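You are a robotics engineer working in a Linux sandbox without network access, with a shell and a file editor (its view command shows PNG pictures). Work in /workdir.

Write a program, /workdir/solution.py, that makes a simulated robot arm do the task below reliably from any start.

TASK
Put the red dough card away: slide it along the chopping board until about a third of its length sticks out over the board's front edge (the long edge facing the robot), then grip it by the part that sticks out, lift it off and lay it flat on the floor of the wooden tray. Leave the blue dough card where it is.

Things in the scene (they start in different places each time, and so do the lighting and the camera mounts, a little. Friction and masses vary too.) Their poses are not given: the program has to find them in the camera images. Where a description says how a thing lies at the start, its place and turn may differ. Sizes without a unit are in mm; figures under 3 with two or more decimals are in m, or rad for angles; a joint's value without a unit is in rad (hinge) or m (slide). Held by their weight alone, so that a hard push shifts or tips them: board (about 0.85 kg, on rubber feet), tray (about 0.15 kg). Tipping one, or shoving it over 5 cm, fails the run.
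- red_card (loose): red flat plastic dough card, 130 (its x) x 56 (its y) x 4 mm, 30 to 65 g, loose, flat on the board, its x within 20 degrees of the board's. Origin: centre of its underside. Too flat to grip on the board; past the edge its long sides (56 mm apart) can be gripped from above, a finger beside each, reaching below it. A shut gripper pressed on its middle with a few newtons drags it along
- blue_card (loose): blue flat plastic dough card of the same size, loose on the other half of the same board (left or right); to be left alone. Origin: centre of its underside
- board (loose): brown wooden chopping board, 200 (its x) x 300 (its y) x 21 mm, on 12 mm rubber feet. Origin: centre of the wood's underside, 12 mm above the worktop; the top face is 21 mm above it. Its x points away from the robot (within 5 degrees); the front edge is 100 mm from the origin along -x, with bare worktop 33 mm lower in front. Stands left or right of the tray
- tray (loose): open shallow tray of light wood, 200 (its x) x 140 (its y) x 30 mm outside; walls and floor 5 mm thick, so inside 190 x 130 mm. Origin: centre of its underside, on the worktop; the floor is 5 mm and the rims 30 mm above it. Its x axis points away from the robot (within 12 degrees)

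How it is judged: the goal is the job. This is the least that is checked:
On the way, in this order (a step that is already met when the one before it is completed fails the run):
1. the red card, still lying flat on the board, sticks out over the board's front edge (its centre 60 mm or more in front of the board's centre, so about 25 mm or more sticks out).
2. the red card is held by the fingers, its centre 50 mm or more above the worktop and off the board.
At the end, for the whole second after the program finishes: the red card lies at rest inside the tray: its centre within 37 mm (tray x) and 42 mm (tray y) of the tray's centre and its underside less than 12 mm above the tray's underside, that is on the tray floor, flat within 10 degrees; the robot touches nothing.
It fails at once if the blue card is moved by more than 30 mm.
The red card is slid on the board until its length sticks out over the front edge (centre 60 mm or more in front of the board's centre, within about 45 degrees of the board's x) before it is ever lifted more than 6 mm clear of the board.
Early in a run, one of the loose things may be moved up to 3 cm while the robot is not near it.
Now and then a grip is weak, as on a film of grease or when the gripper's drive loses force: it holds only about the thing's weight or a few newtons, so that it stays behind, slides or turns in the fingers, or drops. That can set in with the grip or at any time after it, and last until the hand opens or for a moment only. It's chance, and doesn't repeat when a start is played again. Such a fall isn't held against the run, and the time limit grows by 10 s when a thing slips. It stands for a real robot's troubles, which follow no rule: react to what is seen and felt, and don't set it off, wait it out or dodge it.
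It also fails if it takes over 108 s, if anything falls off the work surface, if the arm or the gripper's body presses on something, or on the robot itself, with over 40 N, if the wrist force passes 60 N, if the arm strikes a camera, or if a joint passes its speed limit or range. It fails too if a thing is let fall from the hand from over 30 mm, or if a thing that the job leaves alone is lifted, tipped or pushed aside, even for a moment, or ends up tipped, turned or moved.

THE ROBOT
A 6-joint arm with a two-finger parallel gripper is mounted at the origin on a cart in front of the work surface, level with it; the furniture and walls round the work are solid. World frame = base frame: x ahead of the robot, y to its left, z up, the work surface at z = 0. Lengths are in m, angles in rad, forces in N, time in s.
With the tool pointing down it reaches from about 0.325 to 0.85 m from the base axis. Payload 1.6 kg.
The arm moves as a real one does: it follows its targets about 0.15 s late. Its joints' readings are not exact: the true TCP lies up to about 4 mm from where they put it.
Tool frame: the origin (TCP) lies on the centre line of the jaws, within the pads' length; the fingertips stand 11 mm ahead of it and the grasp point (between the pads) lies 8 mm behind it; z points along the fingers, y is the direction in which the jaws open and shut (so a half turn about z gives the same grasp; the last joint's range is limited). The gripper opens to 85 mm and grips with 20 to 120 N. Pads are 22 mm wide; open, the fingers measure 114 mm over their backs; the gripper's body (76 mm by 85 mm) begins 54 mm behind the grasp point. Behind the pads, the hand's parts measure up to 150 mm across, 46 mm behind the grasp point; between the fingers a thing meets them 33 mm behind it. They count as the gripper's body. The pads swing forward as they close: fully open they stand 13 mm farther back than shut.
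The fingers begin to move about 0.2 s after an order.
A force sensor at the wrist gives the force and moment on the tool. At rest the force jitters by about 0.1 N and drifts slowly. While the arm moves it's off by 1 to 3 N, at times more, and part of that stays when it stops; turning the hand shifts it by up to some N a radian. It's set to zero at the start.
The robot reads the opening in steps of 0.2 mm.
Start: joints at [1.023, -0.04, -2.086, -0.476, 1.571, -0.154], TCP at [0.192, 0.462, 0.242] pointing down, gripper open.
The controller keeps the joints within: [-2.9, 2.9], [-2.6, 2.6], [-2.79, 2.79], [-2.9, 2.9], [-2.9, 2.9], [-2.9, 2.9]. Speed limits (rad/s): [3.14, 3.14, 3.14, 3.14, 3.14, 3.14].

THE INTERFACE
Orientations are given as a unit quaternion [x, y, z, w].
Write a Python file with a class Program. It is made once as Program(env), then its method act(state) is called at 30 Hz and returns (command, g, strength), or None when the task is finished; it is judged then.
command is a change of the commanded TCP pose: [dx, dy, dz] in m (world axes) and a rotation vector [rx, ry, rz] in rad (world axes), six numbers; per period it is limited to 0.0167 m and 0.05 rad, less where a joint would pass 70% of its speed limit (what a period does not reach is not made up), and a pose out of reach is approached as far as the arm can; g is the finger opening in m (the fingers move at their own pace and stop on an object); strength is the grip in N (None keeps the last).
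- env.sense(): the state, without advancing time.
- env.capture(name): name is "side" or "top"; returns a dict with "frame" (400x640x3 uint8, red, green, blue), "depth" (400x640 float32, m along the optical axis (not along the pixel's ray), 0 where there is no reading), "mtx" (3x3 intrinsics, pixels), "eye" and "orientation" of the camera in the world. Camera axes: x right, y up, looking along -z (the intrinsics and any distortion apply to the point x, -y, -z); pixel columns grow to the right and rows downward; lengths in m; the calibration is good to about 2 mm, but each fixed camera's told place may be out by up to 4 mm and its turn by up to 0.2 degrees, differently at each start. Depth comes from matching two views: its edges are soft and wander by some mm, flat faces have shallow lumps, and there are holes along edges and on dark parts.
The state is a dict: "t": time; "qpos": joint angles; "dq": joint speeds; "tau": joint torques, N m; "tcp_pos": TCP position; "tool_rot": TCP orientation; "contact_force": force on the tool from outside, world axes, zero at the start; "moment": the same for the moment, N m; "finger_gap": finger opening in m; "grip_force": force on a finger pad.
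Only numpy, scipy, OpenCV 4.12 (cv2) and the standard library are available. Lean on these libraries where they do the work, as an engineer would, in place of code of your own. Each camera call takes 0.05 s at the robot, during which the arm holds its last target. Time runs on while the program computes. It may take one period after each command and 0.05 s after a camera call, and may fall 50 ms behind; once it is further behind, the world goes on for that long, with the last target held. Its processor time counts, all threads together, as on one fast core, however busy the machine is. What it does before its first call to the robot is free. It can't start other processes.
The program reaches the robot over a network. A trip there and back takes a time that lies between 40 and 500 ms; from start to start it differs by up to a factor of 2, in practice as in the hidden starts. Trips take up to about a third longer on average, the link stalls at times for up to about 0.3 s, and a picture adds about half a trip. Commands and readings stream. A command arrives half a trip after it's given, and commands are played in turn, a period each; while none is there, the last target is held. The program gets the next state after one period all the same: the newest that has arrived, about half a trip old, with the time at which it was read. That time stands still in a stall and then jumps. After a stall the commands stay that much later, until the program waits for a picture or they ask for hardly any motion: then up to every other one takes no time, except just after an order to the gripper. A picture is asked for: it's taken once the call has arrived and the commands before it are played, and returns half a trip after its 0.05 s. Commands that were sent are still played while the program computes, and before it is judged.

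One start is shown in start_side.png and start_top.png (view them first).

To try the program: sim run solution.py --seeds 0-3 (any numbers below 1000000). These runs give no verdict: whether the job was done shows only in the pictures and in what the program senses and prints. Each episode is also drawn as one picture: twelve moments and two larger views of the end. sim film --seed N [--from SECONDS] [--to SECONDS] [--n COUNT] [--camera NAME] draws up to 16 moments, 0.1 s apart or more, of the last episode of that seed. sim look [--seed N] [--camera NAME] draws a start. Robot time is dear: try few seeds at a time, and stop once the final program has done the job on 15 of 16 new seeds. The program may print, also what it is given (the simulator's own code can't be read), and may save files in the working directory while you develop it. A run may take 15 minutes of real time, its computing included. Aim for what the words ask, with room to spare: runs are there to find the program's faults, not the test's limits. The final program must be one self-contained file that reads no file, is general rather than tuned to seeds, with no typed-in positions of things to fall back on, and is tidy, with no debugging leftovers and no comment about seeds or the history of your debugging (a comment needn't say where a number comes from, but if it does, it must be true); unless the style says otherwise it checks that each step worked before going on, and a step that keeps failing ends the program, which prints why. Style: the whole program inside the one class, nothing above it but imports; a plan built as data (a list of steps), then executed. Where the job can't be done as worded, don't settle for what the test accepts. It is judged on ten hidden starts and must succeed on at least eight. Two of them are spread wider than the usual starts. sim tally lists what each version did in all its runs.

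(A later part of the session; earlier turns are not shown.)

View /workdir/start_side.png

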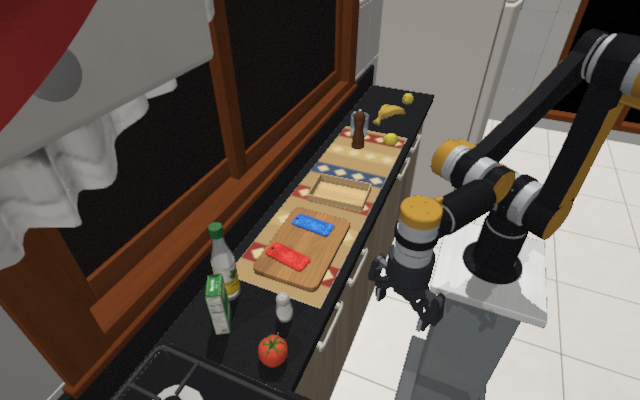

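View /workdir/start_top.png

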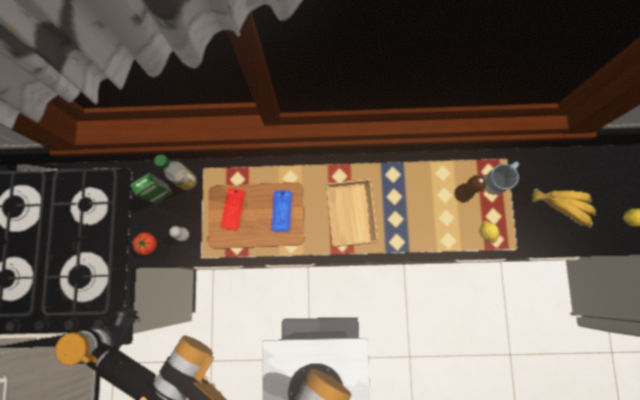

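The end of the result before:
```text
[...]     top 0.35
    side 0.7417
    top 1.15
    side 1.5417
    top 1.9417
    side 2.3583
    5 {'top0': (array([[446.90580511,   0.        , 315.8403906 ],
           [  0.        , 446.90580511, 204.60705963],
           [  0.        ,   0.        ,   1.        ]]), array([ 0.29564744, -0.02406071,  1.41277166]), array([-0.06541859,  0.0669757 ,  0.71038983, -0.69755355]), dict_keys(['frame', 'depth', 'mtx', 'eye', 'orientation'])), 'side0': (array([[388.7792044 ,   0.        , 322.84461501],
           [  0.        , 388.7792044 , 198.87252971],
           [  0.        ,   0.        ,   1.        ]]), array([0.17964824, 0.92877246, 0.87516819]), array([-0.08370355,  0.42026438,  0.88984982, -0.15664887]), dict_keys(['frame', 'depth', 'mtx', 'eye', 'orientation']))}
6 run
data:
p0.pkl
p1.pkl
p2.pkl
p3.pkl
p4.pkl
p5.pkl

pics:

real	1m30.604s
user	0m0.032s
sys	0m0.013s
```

```bash
cd /workdir; cat > viz.py <<'E'
import numpy as np, pickle, cv2
from scipy.spatial.transform import Rotation as R
def cloud(c):
    K=c['mtx'];d=c['depth'];v,u=np.indices(d.shape)
    p=np.stack([(u-K[0,2])/K[0,0]*d,-(v-K[1,2])/K[1,1]*d,-d],-1)
    return p@R.from_quat(c['orientation']).as_matrix().T+c['eye']
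def ortho(c,z,img=None,res=.0015,x=(.3,.8),y=(-.55,.55),interp=cv2.INTER_LINEAR):
    X,Y=np.meshgrid(np.arange(x[1],x[0],-res),np.arange(y[1],y[0],-res),indexing='ij')
    p=(np.stack([X,Y,np.full_like(X,z)],-1)-c['eye'])@R.from_quat(c['orientation']).as_matrix()
    K=c['mtx'];u=K[0,2]+K[0,0]*p[...,0]/-p[...,2];v=K[1,2]+K[1,1]*p[...,1]/p[...,2]
    return cv2.remap(c['frame'] if img is None else img,u.astype('f4'),v.astype('f4'),interp)
def hm(c):
    z=cloud(c)[...,2]
    h=cv2.applyColorMap(np.clip((z+.01)/.06*255,0,255).astype('u1'),cv2.COLORMAP_JET)
    h[c['depth']==0]=0
    return h
if __name__=='__main__':
  for cam in('top0','side0'):
    rows=[]
    for k in range(6):
        d=pickle.load(open(f'data/p{k}.pkl','rb'));c=d[cam]
        rows.append(np.hstack([ortho(c,.033)[...,::-1],ortho(c,.033,hm(c),interp=0)]))
    cv2.imwrite(f'o_{cam}.png',np.vstack(rows))
E
python3 viz.py
```

View /workdir/o_top0.png

View /workdir/o_side0.png

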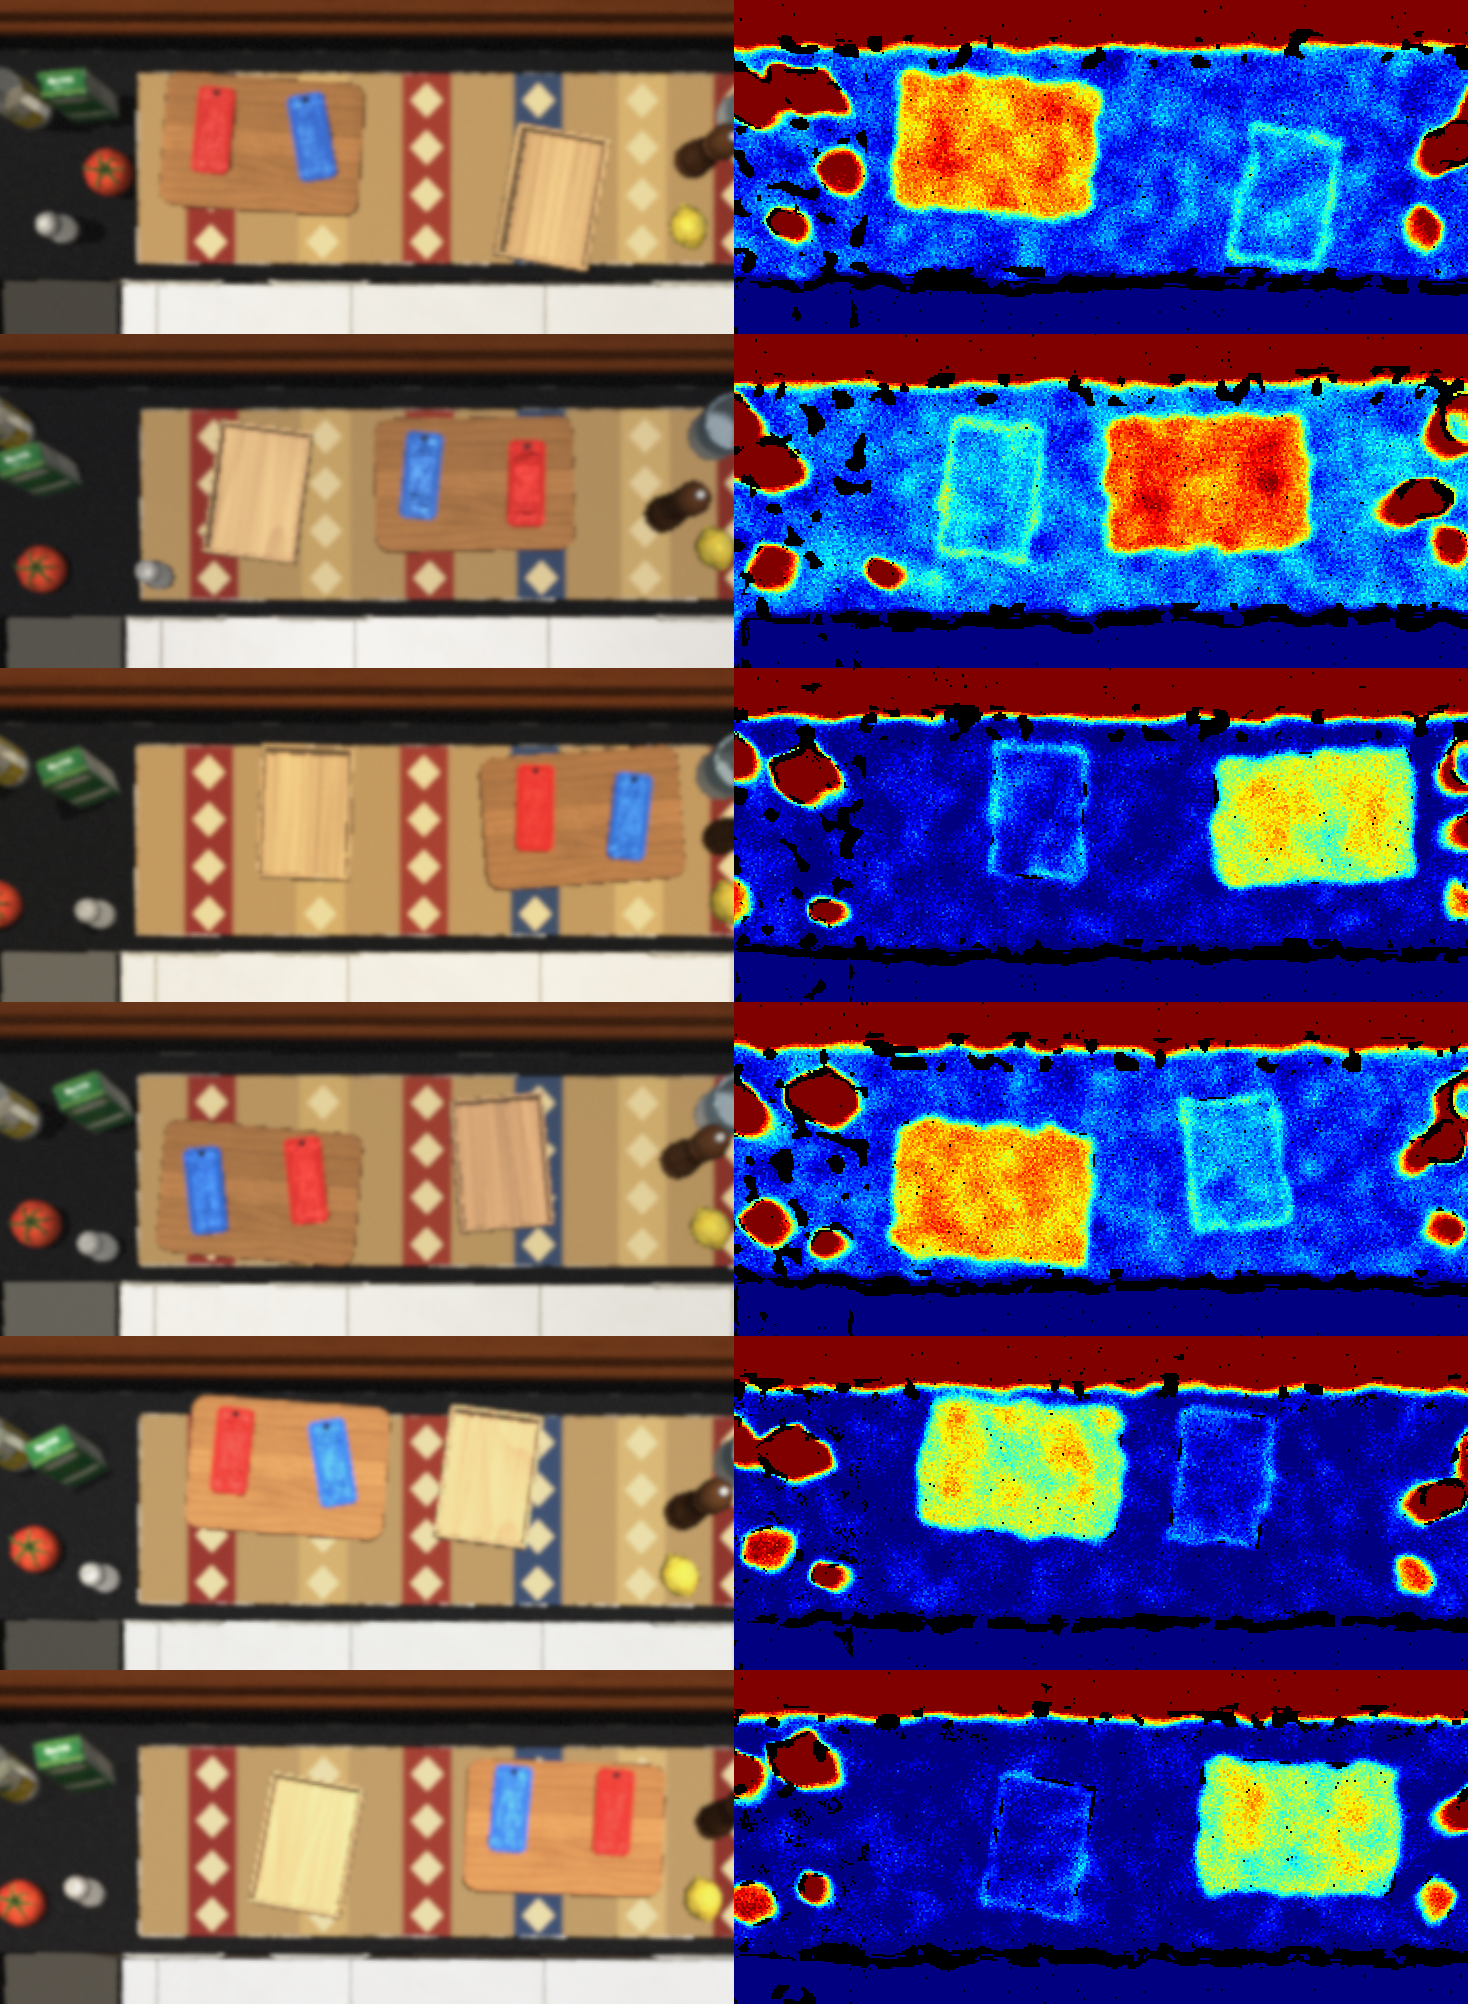

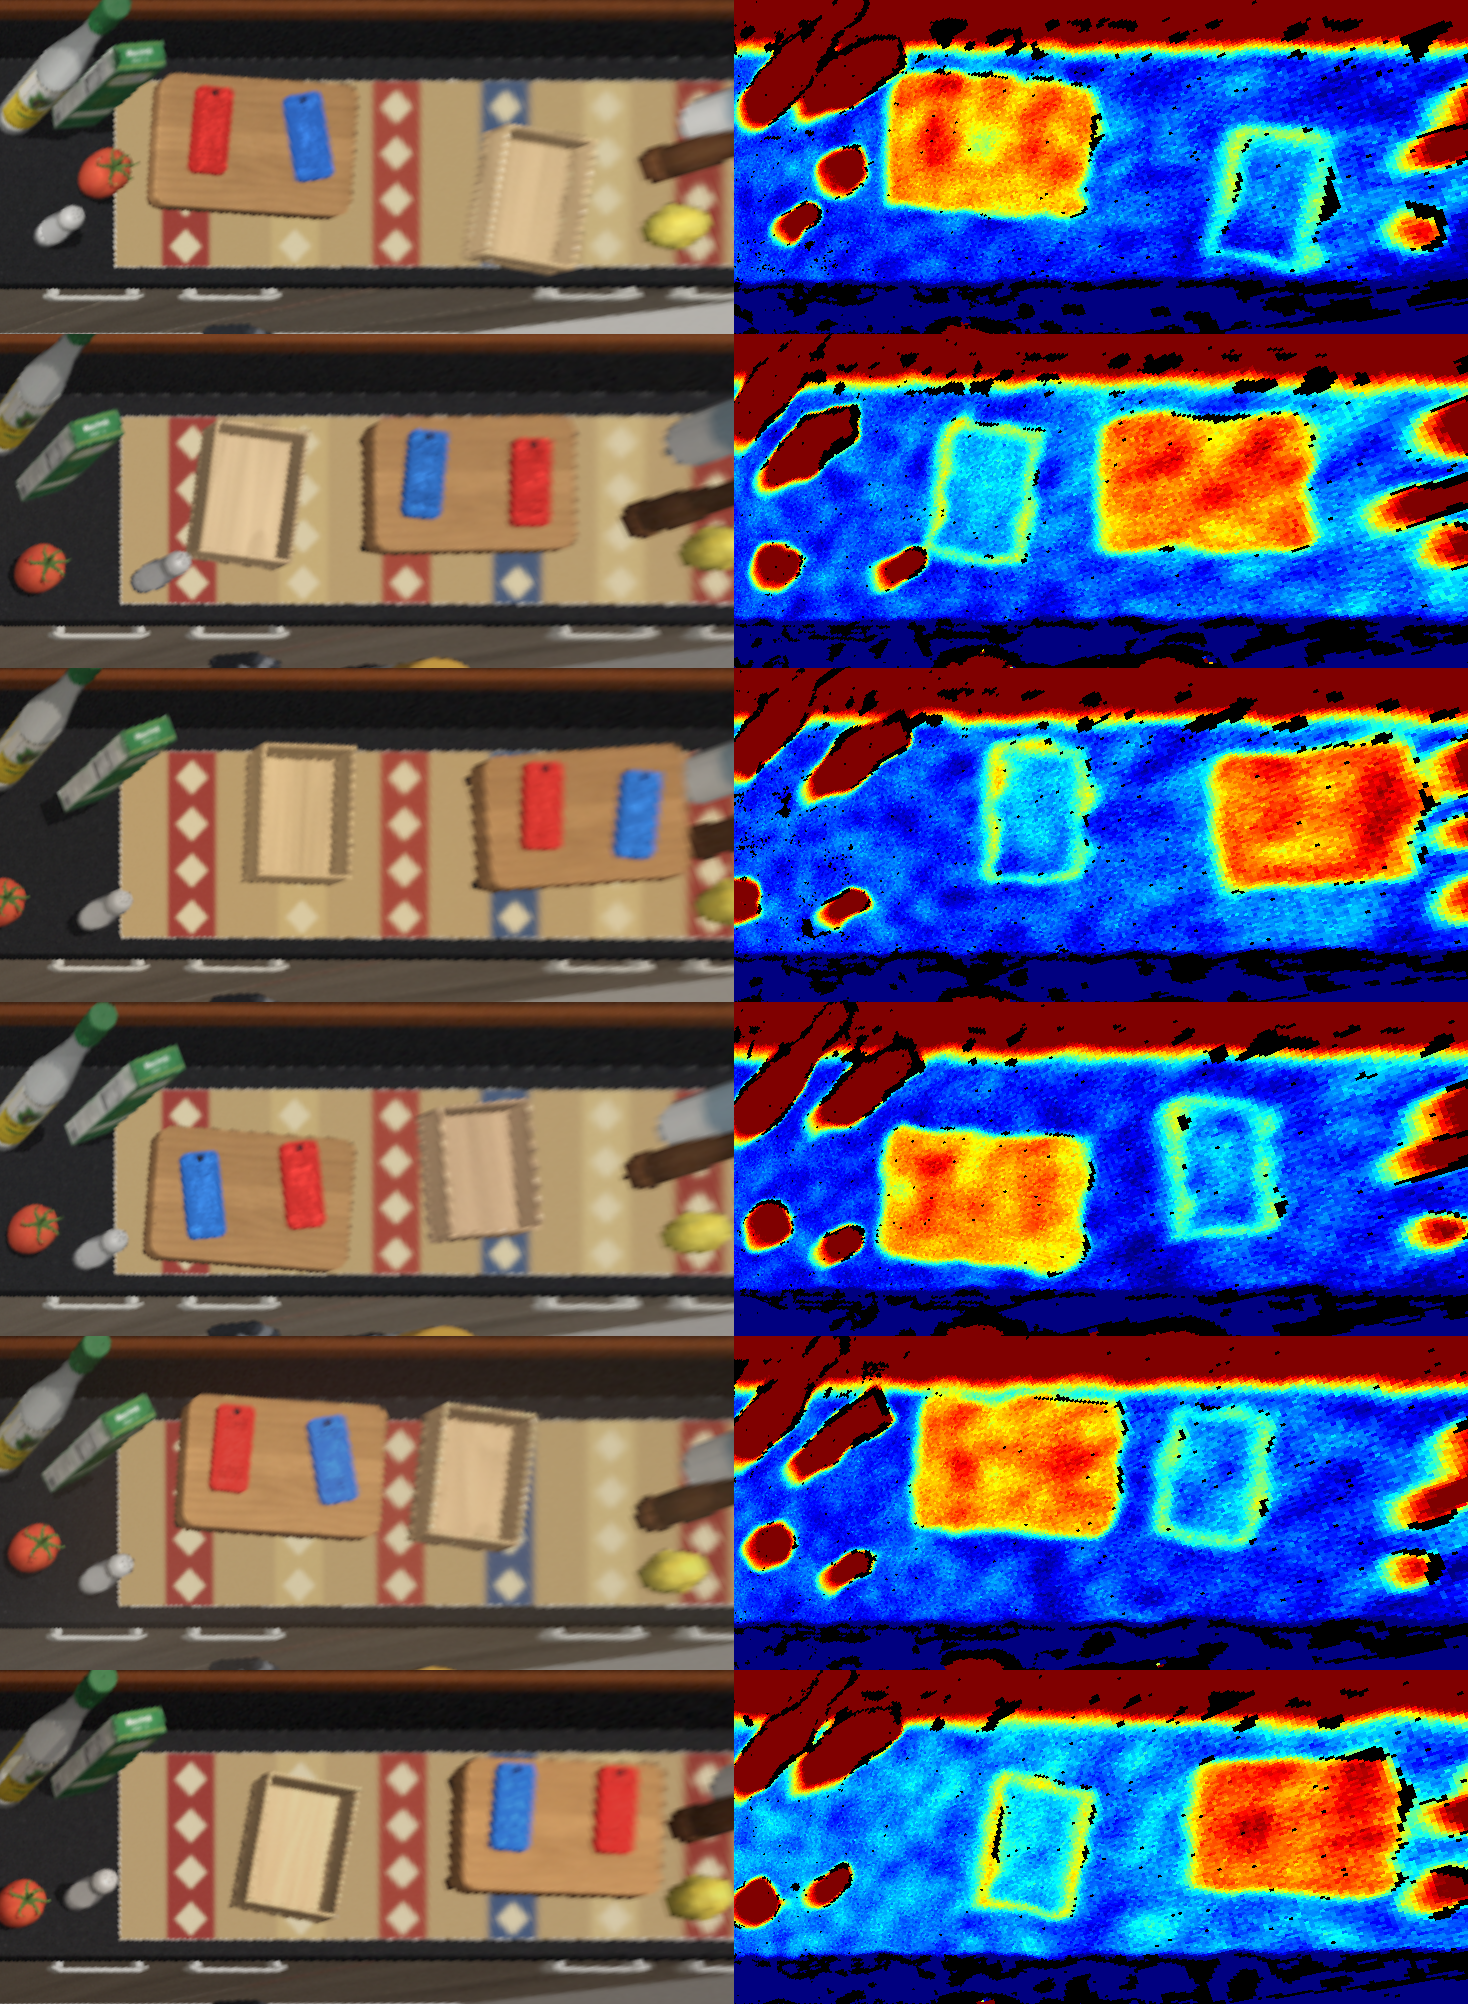

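```bash
cd /workdir; cat > t1.py <<'E'
from viz import *
for k in range(6):
    d=pickle.load(open(f'data/p{k}.pkl','rb'))
    for cam in ('top','side'):
        a,b=d[cam+'0'],d[cam+'1']
        za=ortho(a,.03,cloud(a)[...,2].astype('f4'),interp=0);zb=ortho(b,.03,cloud(b)[...,2].astype('f4'),interp=0)
        m=(abs(za)<.015)&(abs(zb)<.015)
        A,B=cv2.GaussianBlur(np.where(m,za,0),(0,0),5),cv2.GaussianBlur(np.where(m,zb,0),(0,0),5)
        print(k,cam,np.median(za[m]).round(4),za[m].std().round(4),(za-zb)[m].std().round(4),(A-B)[m].std().round(4))
    o=ortho(d['top0'],.037);h=cv2.cvtColor(o,cv2.COLOR_RGB2HSV)
    pts={0:[(213,130),(426,123),(260,150)],1:[(526,150),(213,125),(470,150)],4:[(232,120),(426,125),(280,130)],5:[(613,140),(426,125),(560,140)]}.get(k,[])
    o2=ortho(d['side0'],.037)
    for u,v in pts: print(o[v,u],h[v,u],o2[v,u])
d=pickle.load(open('data/p0.pkl','rb'))
z=cloud(d['top0']).reshape(-1,3)
for x in np.arange(.66,.9,.02):
    m=(abs(z[:,0]-x)<.01)&(abs(z[:,1])<.3)&(z[:,2]<1.2)
    print(round(x,2),np.percentile(z[m,2],[5,50,95,100]).round(3) if m.any() else None)
for k in range(6):
    d=pickle.load(open(f'data/p{k}.pkl','rb'));z=cloud(d['top0'])[d['top0']['depth']>0]
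    m=(z[:,0]>.4)&(z[:,0]<.7)&(z[:,2]>.06)&(z[:,2]<.4)
    print(k,z[m&(z[:,1]>0),1].min(),z[m&(z[:,1]<0),1].max(), z[m&(z[:,1]<0)&(z[:,1]>-.6),2].max())
E
python3 t1.py
```

```text
0 top 0.0015 0.0047 0.0049 0.002
0 side 0.0015 0.0046 0.0039 0.0023
[234  74  67] [  1 182 234] [217  55  49]
[166  65  50] [  4 178 166] [183 157 111]
[192 132  79] [ 14 150 192] [184 140  92]
1 top 0.0048 0.0045 0.0049 0.002
1 side 0.0036 0.0045 0.0038 0.0023
[241  72  65] [  1 186 241] [232  61  56]
[155  89  67] [  7 145 155] [211 182 141]
[182 126  78] [ 14 146 182] [187 142  92]
2 top -0.0066 0.0055 0.0047 0.0018
2 side 0.0023 0.0044 0.0035 0.0019
3 top 0.0009 0.0049 0.0049 0.002
3 side 0.0005 0.0048 0.004 0.0025
4 top -0.0075 0.0055 0.0048 0.0018
4 side 0.0012 0.0046 0.0039 0.0024
[243  78  71] [  1 180 243] [218  71  61]
[175  91  71] [  6 152 175] [130 105  77]
[234 170 102] [ 15 144 234] [196 150  98]
5 top -0.0082 0.0055 0.0047 0.0017
5 side 0.0061 0.0038 0.0036 0.0019
[243  79  70] [  2 182 243] [222  60  53]
[167  70  56] [  4 169 167] [179 147 106]
[221 151  90] [ 14 151 221] [192 142  89]
0.66 [-0.004  0.027  0.738  0.866]
0.68 [-0.001  0.796  0.871  0.887]
0.7 [-0.002  0.782  0.849  0.868]
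0.72 [-0.003  0.104  0.818  0.836]
0.74 [0.018 0.145 0.17  0.794]
0.76 [0.163 0.168 0.654 0.758]
0.78 [0.185 0.51  0.693 0.732]
0.8 [0.165 0.322 0.604 0.709]
0.82 [0.219 0.347 0.511 0.58 ]
0.84 None
0.86 None
0.88 None
0 0.3727035762067049 -0.47619565653093676 0.16793879165410064
1 0.30102746004564523 -0.42472838806448493 0.16632837250972954
2 0.38513949102822315 -0.5100843312028053 0.1589514795594773
3 0.35636523580337987 -0.4575064267620884 0.16336283333568602
4 0.3906865300778501 -0.457340593630201 0.15886474665820804
5 0.3933521190092061 -0.5116938212795308 0.15368712858032918
```

```bash
cd /workdir; cat > solution.py <<'E'
import cv2
import numpy as np
from scipy import ndimage, optimize
from scipy.spatial.transform import Rotation


class Program:
    DT = 1 / 30
    CARD, BOARD, TRAY = (0.130, 0.056), (0.200, 0.300), (0.200, 0.140)
    CARD_THICK, BOARD_TOP, TRAY_FLOOR, TRAY_RIM = 0.004, 0.033, 0.005, 0.030
    TIP = 0.011
    CELL = 0.002
    MAP_X, MAP_Y = (0.30, 0.78), (-0.62, 0.62)
    CAMERAS = ("top", "side")

    def __init__(self, env):
        self.env = env
        self.grid = np.stack(np.meshgrid(np.arange(*self.MAP_X, self.CELL), np.arange(*self.MAP_Y, self.CELL), indexing="ij"), -1)

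    # ---------------------------------------------------------------- vision

    @staticmethod
    def turn(yaw):
        c, s = np.cos(yaw), np.sin(yaw)
        return np.array([[c, -s], [s, c]])

    def local(self, pose, xy):
        """World xy in the frame of a pose (x, y, yaw)."""
        return (np.asarray(xy)[..., :2] - pose[:2]) @ self.turn(pose[2])

    def world(self, pose, xy):
        """A point of a pose's frame in world xy."""
        return pose[:2] + np.asarray(xy) @ self.turn(pose[2]).T

    def inside(self, pose, size, xy, margin=0.0):
        return np.all(np.abs(self.local(pose, xy)) < np.array(size) / 2 + margin, axis=-1)

    @staticmethod
    def cloud(shot):
        """World point of every pixel, NaN where there is no depth."""
        k, depth = shot["mtx"], np.where(shot["depth"] > 0, shot["depth"], np.nan)
        v, u = np.indices(depth.shape)
        rays = np.stack([(u - k[0, 2]) / k[0, 0], (k[1, 2] - v) / k[1, 1], -np.ones(depth.shape)], -1)
        return (rays * depth[..., None]) @ Rotation.from_quat(shot["orientation"]).as_matrix().T + shot["eye"]

    @staticmethod
    def project(shot, points):
        """Pixel (column, row) of world points."""
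        p = (points - shot["eye"]) @ Rotation.from_quat(shot["orientation"]).as_matrix()
        k = shot["mtx"]
        return np.stack([k[0, 2] - k[0, 0] * p[..., 0] / p[..., 2], k[1, 2] + k[1, 1] * p[..., 1] / p[..., 2]], -1)

    def plan_view(self, shot, image, z):
        """An image resampled onto the map's cells in the level plane at height z."""
        pixels = self.project(shot, np.dstack([self.grid, np.full(self.grid.shape[:2], z)]))
        return cv2.remap(image.astype(np.float32), pixels.astype(np.float32), None, cv2.INTER_LINEAR)

    def height_map(self, shot):
        """Height above the worktop as seen in the plane of the board's top; NaN where unknown."""
        height = self.plan_view(shot, self.cloud(shot)[..., 2], self.BOARD_TOP)
        near = height[np.abs(height) < 0.02]
        return height - np.median(near)

    @staticmethod
    def redness(shot):
        r, g, b = np.moveaxis(shot["frame"].astype(np.float32), -1, 0)
        return np.maximum(r - g - np.abs(g - b), 0)

    def sample(self, image, xy):
        return ndimage.map_coordinates(image, ((xy - self.grid[0, 0]) / self.CELL).T, order=1, mode="nearest")

    def pattern(self, size, bands):
        """Points and weights of a rectangular pattern. A band (from, to, weight) is given by its
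        distance outside the outline; the pattern's response is the weighted sum of the bands' means."""
        reach = np.array(size) / 2 + max(band[1] for band in bands)
        axes = [(np.arange(n) - (n - 1) / 2) * self.CELL for n in np.ceil(2 * reach / self.CELL).astype(int)]
        points = np.stack(np.meshgrid(*axes, indexing="ij"), -1).reshape(-1, 2)
        distance = np.max(np.abs(points) - np.array(size) / 2, axis=1)
        weights = np.zeros(len(points))
        for near, far, weight in bands:
            band = (distance >= near) & (distance < far)
            weights[band] = weight / band.sum()
        return points[weights != 0], weights[weights != 0]

    def search(self, image, pattern, yaws, allowed=True):
        """The cell and yaw at which a pattern responds most."""
        points, weights = pattern
        best = (-np.inf, None)
        for yaw in yaws:
            cells = np.rint(points @ self.turn(yaw).T / self.CELL + 0.01).astype(int)
            half = np.abs(cells).max(axis=0)
            kernel = np.zeros(2 * half + 1, np.float32)
            np.add.at(kernel, tuple((cells + half).T), weights)
            response = np.where(allowed, cv2.filter2D(image, -1, kernel, borderType=cv2.BORDER_CONSTANT), -np.inf)
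            cell = np.unravel_index(np.argmax(response), response.shape)
            if response[cell] > best[0]:
                best = (response[cell], np.append(self.grid[cell], yaw))
        return best[1]

    def refine(self, image, pattern, pose):
        """The nearby pose at which a pattern responds most, and that response."""
        points, weights = pattern
        fit = optimize.minimize(
            lambda p: -weights @ self.sample(image, self.world(p, points)), pose, method="Nelder-Mead",
            options={"initial_simplex": pose + np.vstack([np.zeros(3), np.diag([0.004, 0.004, 0.04])]),
                     "xatol": 5e-4, "fatol": np.inf, "maxfev": 120})
        return fit.x, -fit.fun

    def find_furniture(self, heights):
        """Poses of the board (a raised slab) and the tray (a raised rim) in the cameras' height maps."""
        slabs = [np.nan_to_num(np.where(h < 0.06, np.clip(h / self.BOARD_TOP, 0, 1), 0.3), nan=0.3) for h in heights]
        slab = np.mean(slabs, axis=0).astype(np.float32)
        board = self.search(slab, self.pattern(self.BOARD, [(-1, 0, 1), (0, 0.02, -1)]), np.radians(np.arange(-12, 13, 4)))
        board, board_fit = self.refine(slab, self.pattern(self.BOARD, [(-0.014, 0, 1), (0, 0.014, -1)]), board)
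        rims = [np.where(h < 0.045, np.clip(h / self.TRAY_RIM, -0.1, 0.8), 0.1) for h in heights]
        rim = np.mean(rims, axis=0).astype(np.float32)
        rim[self.inside(board, self.BOARD, self.grid, 0.01)] = 0.1
        pattern = self.pattern(self.TRAY, [(-0.030, -0.014, -0.5), (-0.008, 0.002, 1), (0.008, 0.020, -0.5)])
        tray = self.search(rim, pattern, np.radians(np.arange(-24, 25, 4)), ~self.inside(board, self.BOARD, self.grid, 0.06))
        tray, tray_fit = self.refine(rim, pattern, tray)
        return board, board_fit, tray, tray_fit

    def fit_card(self, shot, z, yaws, allowed):
        red = self.plan_view(shot, self.redness(shot), z)
        pattern = self.pattern(self.CARD, [(-1, 0, 1), (0, 0.010, -1)])
        pose = self.search(red, pattern, yaws, allowed)
        return self.refine(red, self.pattern(self.CARD, [(-0.008, 0, 1), (0, 0.008, -1)]), pose)
E
cat > t2.py <<'E'
from viz import *
from solution import Program
import time
P=Program(None)
def draw(im,pose,size,col):
    p=P.world(pose,np.array([[1,1],[1,-1],[-1,-1],[-1,1]])*np.array(size)/2)
    cv2.polylines(im,[np.round(np.c_[(.55-p[:,1])/.001,(.75-p[:,0])/.001]*8).astype(int)],True,col,1,cv2.LINE_AA,3)
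rows=[]
np.set_printoptions(precision=4,suppress=True)
for k in range(6):
    d=pickle.load(open(f'data/p{k}.pkl','rb'))
    for i in '012':
        t=time.time()
        b,bf,tr,tf=P.find_furniture([P.height_map(d[c+i]) for c in P.CAMERAS]);t1=time.time()
        cs=[P.fit_card(d[c+i],.037,np.radians(np.arange(-40,41,10)),P.inside(b,P.BOARD,P.grid)) for c in P.CAMERAS]
        print(k,b,round(bf,2),tr,round(tf,2),cs[0][0],cs[1][0]-cs[0][0],round(cs[0][1]),round(cs[1][1]),P.local(b,cs[0][0]),round(t1-t,2),round(time.time()-t1,2))
    im=ortho(d['top0'],.033,res=.001,x=(.35,.75))[...,::-1].copy()
    draw(im,b,P.BOARD,(0,255,0));draw(im,tr,P.TRAY,(255,0,0));draw(im,cs[0][0],P.CARD,(255,255,255))
    rows.append(im)
cv2.imwrite('o.png',np.vstack(rows[:5]))
E
python3 t2.py
```

View /workdir/o.png

```text
0 [ 0.5826  0.1619 -0.0731] 0.53 [ 0.5073 -0.2516 -0.1862] 0.19 [ 0.6049  0.23   -0.0947] [-0.0013  0.0077 -0.0031] 99 109 [0.0173 0.0695] 1.09 0.57
0 [ 0.5826  0.1617 -0.0698] 0.54 [ 0.6334  0.551  -0.0174] 0.14 [ 0.6049  0.23   -0.0951] [-0.0013  0.0077 -0.0024] 99 109 [0.0174 0.0697] 0.77 0.53
0 [ 0.5832  0.1614 -0.0711] 0.51 [0.635  0.5539 0.0007] 0.15 [ 0.6049  0.23   -0.0951] [-0.0013  0.0077 -0.0024] 99 109 [0.0168 0.0699] 0.8 0.59
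1 [ 0.5762 -0.158   0.0116] 0.49 [ 0.5635  0.1707 -0.1552] 0.27 [ 0.5766 -0.2383 -0.021 ] [ 0.0002 -0.0017 -0.0001] 99 94 [-0.0006 -0.0802] 0.83 0.53
1 [ 0.5773 -0.1601  0.0154] 0.52 [ 0.5614  0.1697 -0.1402] 0.28 [ 0.5766 -0.2383 -0.0205] [ 0.0001 -0.0017 -0.0018] 99 95 [-0.0019 -0.0781] 0.87 0.57
1 [ 0.576  -0.1571  0.0089] 0.51 [ 0.5619  0.1713 -0.1375] 0.26 [ 0.5766 -0.2382 -0.0206] [ 0.0001 -0.0017 -0.0012] 99 94 [-0.0001 -0.0812] 0.88 0.53
2 [ 0.5766 -0.3192  0.0519] 0.53 [ 0.5836  0.0954 -0.0323] 0.3 [ 0.591  -0.251  -0.0006] [ 0.0008 -0.0064 -0.0249] 111 92 [0.0179 0.0673] 0.74 0.49
2 [ 0.5767 -0.3229  0.0576] 0.52 [ 0.583   0.0952 -0.0343] 0.28 [ 0.591  -0.251  -0.0006] [ 0.0007 -0.0064 -0.0255] 111 92 [0.0184 0.0709] 0.78 0.52
2 [ 0.5762 -0.3208  0.0587] 0.51 [ 0.5844  0.0933 -0.0369] 0.28 [ 0.591  -0.251  -0.0004] [ 0.0009 -0.0064 -0.0254] 111 92 [0.0189 0.0688] 0.72 0.46
3 [ 0.5093  0.1678 -0.0656] 0.48 [0.5269 0.5533 0.1378] 0.1 [0.5326 0.0916 0.1003] [-0.0078  0.0097  0.0031] 106 110 [ 0.0283 -0.0746] 0.83 0.57
3 [ 0.5099  0.1675 -0.0663] 0.49 [0.633  0.554  0.0002] 0.13 [0.5326 0.0916 0.0999] [-0.0078  0.0097  0.0035] 106 110 [ 0.0277 -0.0742] 0.8 0.46
3 [ 0.5106  0.1686 -0.062 ] 0.48 [0.6312 0.5582 0.0426] 0.15 [0.5326 0.0916 0.1003] [-0.0078  0.0097  0.0028] 106 110 [ 0.0267 -0.0756] 0.69 0.46
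4 [ 0.6023  0.123  -0.0514] 0.48 [ 0.5894 -0.1717 -0.1338] 0.18 [ 0.6279  0.2018 -0.1049] [0.0024 0.0038 0.0041] 105 108 [0.0216 0.0799] 1.0 0.49
4 [ 0.6021  0.123  -0.0504] 0.47 [ 0.5906 -0.1723 -0.1512] 0.21 [ 0.6279  0.2018 -0.1047] [0.0024 0.0038 0.0044] 105 108 [0.0217 0.08  ] 0.69 0.47
4 [ 0.602   0.1231 -0.0522] 0.49 [ 0.5906 -0.1738 -0.1288] 0.23 [ 0.6279  0.2018 -0.1049] [0.0024 0.0038 0.0044] 105 108 [0.0218 0.0799] 0.71 0.47
5 [ 0.5644 -0.2938 -0.0277] 0.51 [ 0.5361  0.0993 -0.1751] 0.28 [ 0.5872 -0.3688 -0.0688] [ 0.0017  0.0017 -0.0015] 104 95 [ 0.0248 -0.0744] 0.86 0.57
5 [ 0.5636 -0.2925 -0.0264] 0.49 [ 0.5372  0.0983 -0.1893] 0.28 [ 0.5872 -0.3688 -0.0688] [ 0.0017  0.0017 -0.0012] 104 95 [ 0.0256 -0.0757] 0.87 0.57
5 [ 0.5643 -0.2931 -0.0295] 0.5 [ 0.5374  0.0986 -0.1691] 0.26 [ 0.5872 -0.3688 -0.0684] [ 0.0017  0.0017 -0.0017] 104 95 [ 0.0251 -0.075 ] 0.83 0.49
```

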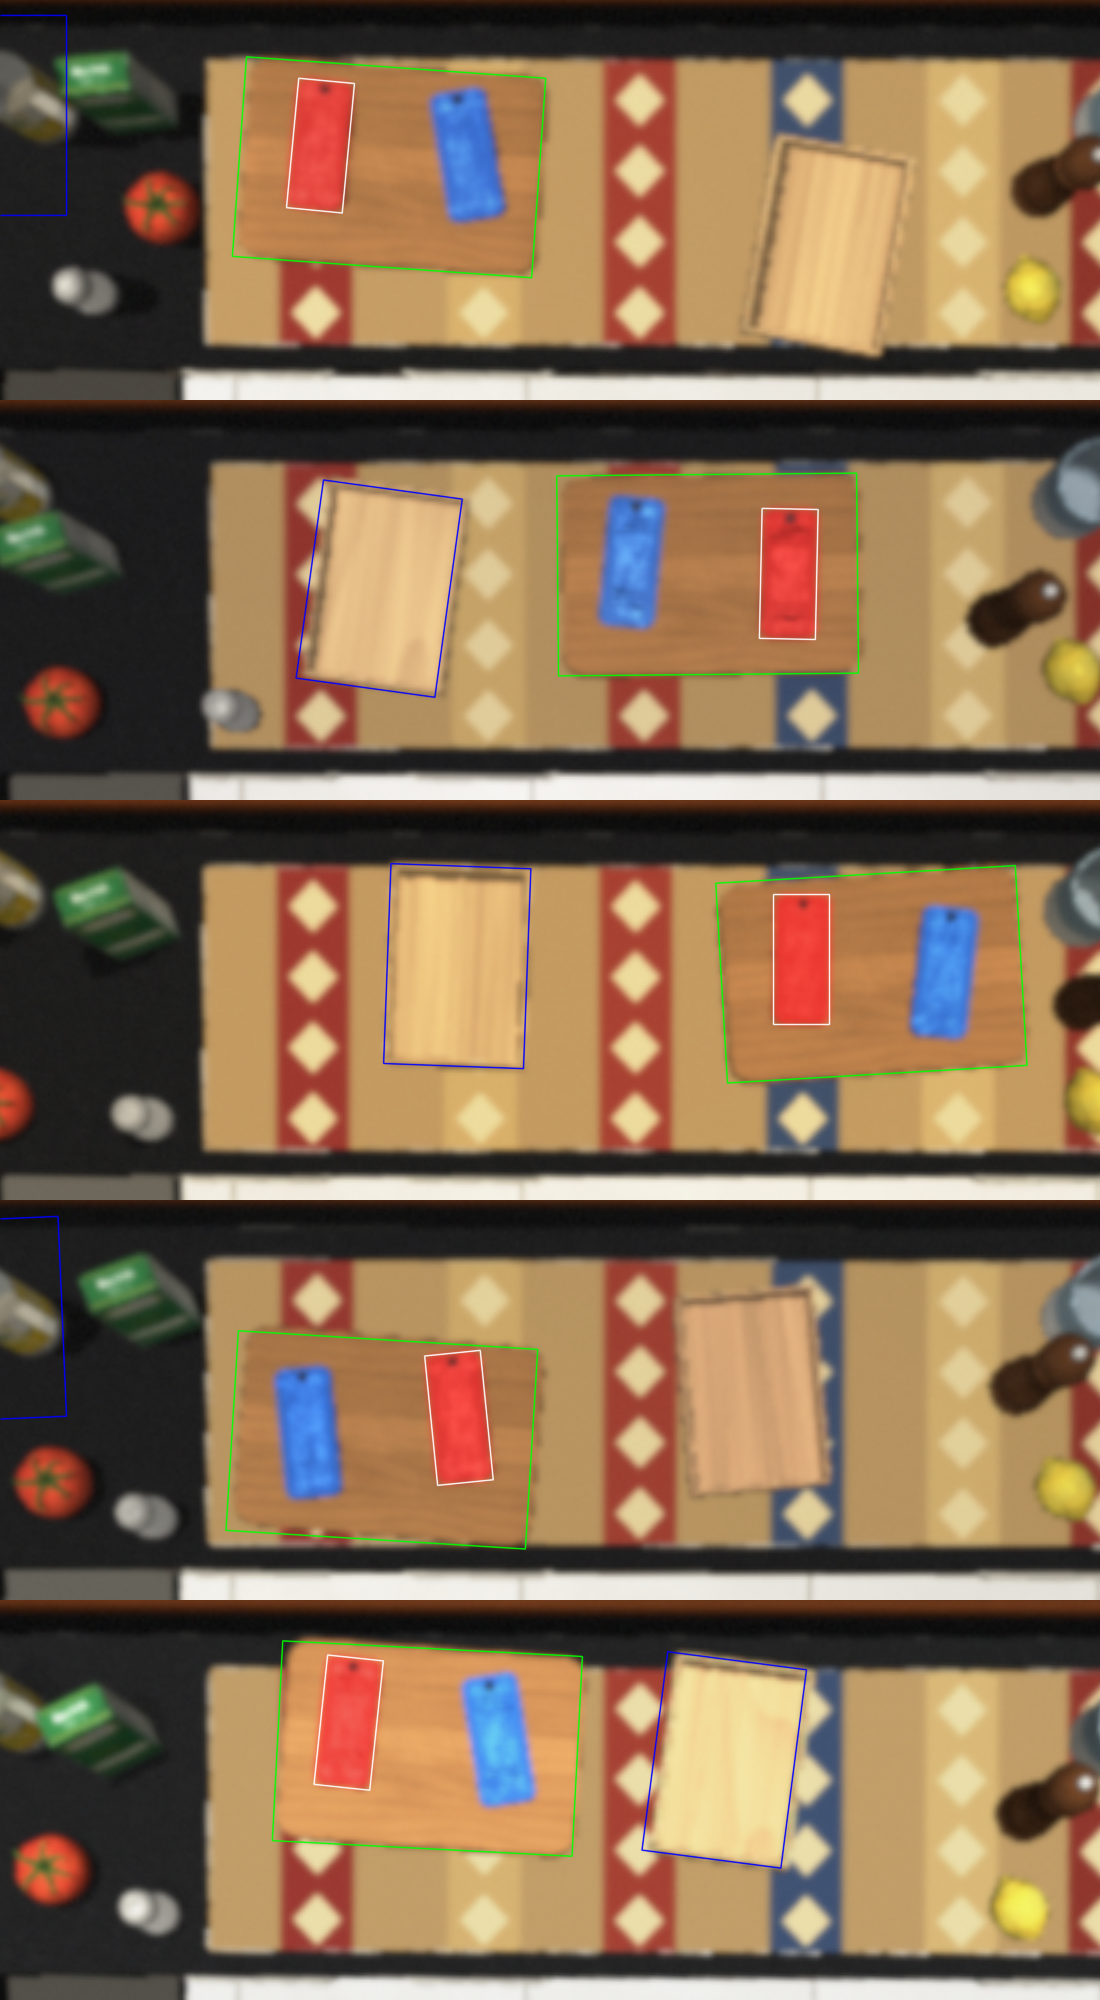

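```bash
cd /workdir; cat > probe2.py <<'E'
import numpy as np, pickle
from scipy.spatial.transform import Rotation as R
class Program:
    def __init__(s, env):
        s.env=env; s.g=0.; s.gen=s.run(); s.log=[]
    def act(s, st):
        s.st=st; s.log.append((st['t'],*st['tcp_pos'],*st['contact_force'],st['finger_gap'],st['grip_force'],*getattr(s,'p',np.zeros(3))))
        return next(s.gen,None)
    def mv(s,p,T,rot=None):
        n=int(T*30);p0=s.p.copy();rv=np.zeros(3) if rot is None else (rot*s.r.inv()).as_rotvec();a0=0
        for i in range(1,n+1):
            u=i/n;a=u*u*(3-2*u);d=(np.array(p)-p0)*(a-a0);s.p=s.p+d
            yield np.r_[d,rv*(a-a0)],s.g,40
            a0=a
        if rot is not None:s.r=rot
    def hold(s,T):
        for i in range(int(T*30)): yield np.zeros(6),s.g,40
    def rep(s,n):
        print(n,round(s.st['t'],2),s.p.round(4),((s.st['tcp_pos']-s.p)*1000).round(2),s.st['contact_force'].round(2),s.st['finger_gap'].__round__(4))
    def touch(s,x,y,z0):
        yield from s.mv([x,y,z0],1.2);yield from s.hold(1);s.rep('above');f0=s.st['contact_force'][2]
        while s.st['contact_force'][2]-f0<1.5 and s.p[2]>-.02:
            s.p[2]-=.00012; yield np.r_[0,0,-.00012,0,0,0],s.g,40
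        s.rep('hit');yield from s.hold(1);s.rep('settled')
    def run(s):
        s.p=s.st['tcp_pos'].copy();s.r=R.from_quat(s.st['tool_rot'])
        yield from s.mv([.586,-.238,.12],4,R.from_euler('x',np.pi));yield from s.hold(1);s.rep('hover')
        yield from s.touch(.586,-.238,.06)
        for i in range(4):
            yield from s.mv(s.p+[0,0,.0003],.1);yield from s.hold(.8);s.rep('up')
        yield from s.mv(s.p-[0,0,.0006],.2);yield from s.hold(.8);s.rep('press')
        yield from s.mv(s.p-[.078,0,0],3);yield from s.hold(.8);s.rep('dragged')
        yield from s.mv(s.p+[0,0,.03],1);yield from s.hold(.8);s.rep('off')
        yield from s.mv([.42,-.14,.07],1.5)
        for g in (0,.056,.07,.085):
            s.g=g
            yield from s.touch(.42,-.14,.022 if g<.06 else .016)
            yield from s.mv(s.p+[0,0,.015],.5)
        yield from s.mv(s.p+[0,0,.1],1)
        np.save('/workdir/data/log.npy',np.array(s.log))
E
sim run probe2.py --seeds 3; ls pics; python3 -c "
import numpy as np
np.set_printoptions(precision=4,suppress=True,linewidth=200)
L=np.load('data/log.npy');print(L[:620:6])"
```

```text
seed 3: ran (55.51 s)
  peaks (forces smoothed over 0.04 s; joint_speed as a share of its limit): {'wrist_N': 41.0, 'joint_speed': 0.24}
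  printed:
    hover 4.92 [ 0.586 -0.238  0.12 ] [0.3  0.45 0.52] [-0.35 -0.34 -0.2 ] 0.0
    above 7.12 [ 0.586 -0.238  0.06 ] [0.31 0.41 0.53] [-0.05 -0.2   0.  ] 0.0
    hit 10.12 [ 0.586  -0.238   0.0492] [0.33 0.41 2.  ] [-1.72  0.44  1.85] 0.0
    settled 11.08 [ 0.586  -0.238   0.0492] [0.83 0.19 1.88] [-9.25  3.51 12.56] 0.0
    up 12.02 [ 0.586  -0.238   0.0495] [0.83 0.19 1.58] [-9.47  3.45 12.66] 0.0
    up 12.92 [ 0.586  -0.238   0.0498] [0.83 0.19 1.27] [-9.25  3.54 12.64] 0.0
    up 13.8 [ 0.586  -0.238   0.0501] [0.83 0.19 0.97] [-9.51  3.42 12.56] 0.0
    up 14.71 [ 0.586  -0.238   0.0504] [0.82 0.2  0.67] [-8.8   3.22 13.  ] 0.0
    press 15.72 [ 0.586  -0.238   0.0498] [0.81 0.2  1.26] [-8.76  3.08 13.03] 0.0
    dragged 19.51 [ 0.508  -0.238   0.0498] [2.98 2.   1.05] [ 4.76 -0.54  6.18] 0.0
    off 21.31 [ 0.508  -0.238   0.0798] [0.21 0.3  0.47] [ 0.13 -0.36 -0.22] 0.0
    above 25.02 [ 0.42  -0.14   0.022] [0.04 0.6  0.37] [-0.13 -0.1  -0.21] 0.0
    hit 27.94 [ 0.42   -0.14    0.0114] [0.31 0.42 1.77] [-0.68 -0.24  1.41] 0.0
    settled 28.94 [ 0.42   -0.14    0.0114] [0.43 0.3  1.61] [-21.87  11.18  31.36] 0.0
    above 31.65 [ 0.42  -0.14   0.022] [0.19 0.52 0.45] [-0.03 -0.2  -0.  ] 0.056
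    hit 35.77 [ 0.42   -0.14    0.0071] [0.35 0.45 1.86] [-3.15  1.28  5.18] 0.056
    settled 36.77 [ 0.42   -0.14    0.0071] [0.65 0.38 1.71] [-22.31   8.6   32.14] 0.056
    above 39.48 [ 0.42  -0.14   0.016] [0.25 0.45 0.49] [ 0.08 -0.33 -0.09] 0.0699
    hit 42.9 [ 0.42   -0.14    0.0036] [0.32 0.43 1.85] [-0.55  0.31  1.48] 0.0699
    settled 43.91 [ 0.42   -0.14    0.0036] [0.56 0.35 1.67] [-23.12   8.13  32.06] 0.0701
    above 46.62 [ 0.42  -0.14   0.016] [0.15 0.52 0.44] [ 0.02 -0.16 -0.16] 0.085
    hit 51.52 [ 0.42   -0.14   -0.0016] [0.31 0.4  1.82] [-2.85  0.97  4.35] 0.085
    settled 52.5 [ 0.42   -0.14   -0.0016] [0.51 0.36 1.65] [-23.44   6.71  31.77] 0.085
seed 3 drawn, picture: /workdir/pics/film_7_3.png
1 run
film_7_3.png
[[ 0.      0.1915  0.4613 ...  0.      0.      0.    ]
 [ 0.1167  0.1915  0.4613 ...  0.1944  0.4562  0.2409]
 [ 0.3     0.1917  0.4613 ...  0.2026  0.4417  0.2384]
 ...
 [20.1167  0.508  -0.2364 ...  0.508  -0.238   0.0692]
 [20.3167  0.5073 -0.2369 ...  0.508  -0.238   0.0767]
 [20.5167  0.5079 -0.2375 ...  0.508  -0.238   0.0798]]
```

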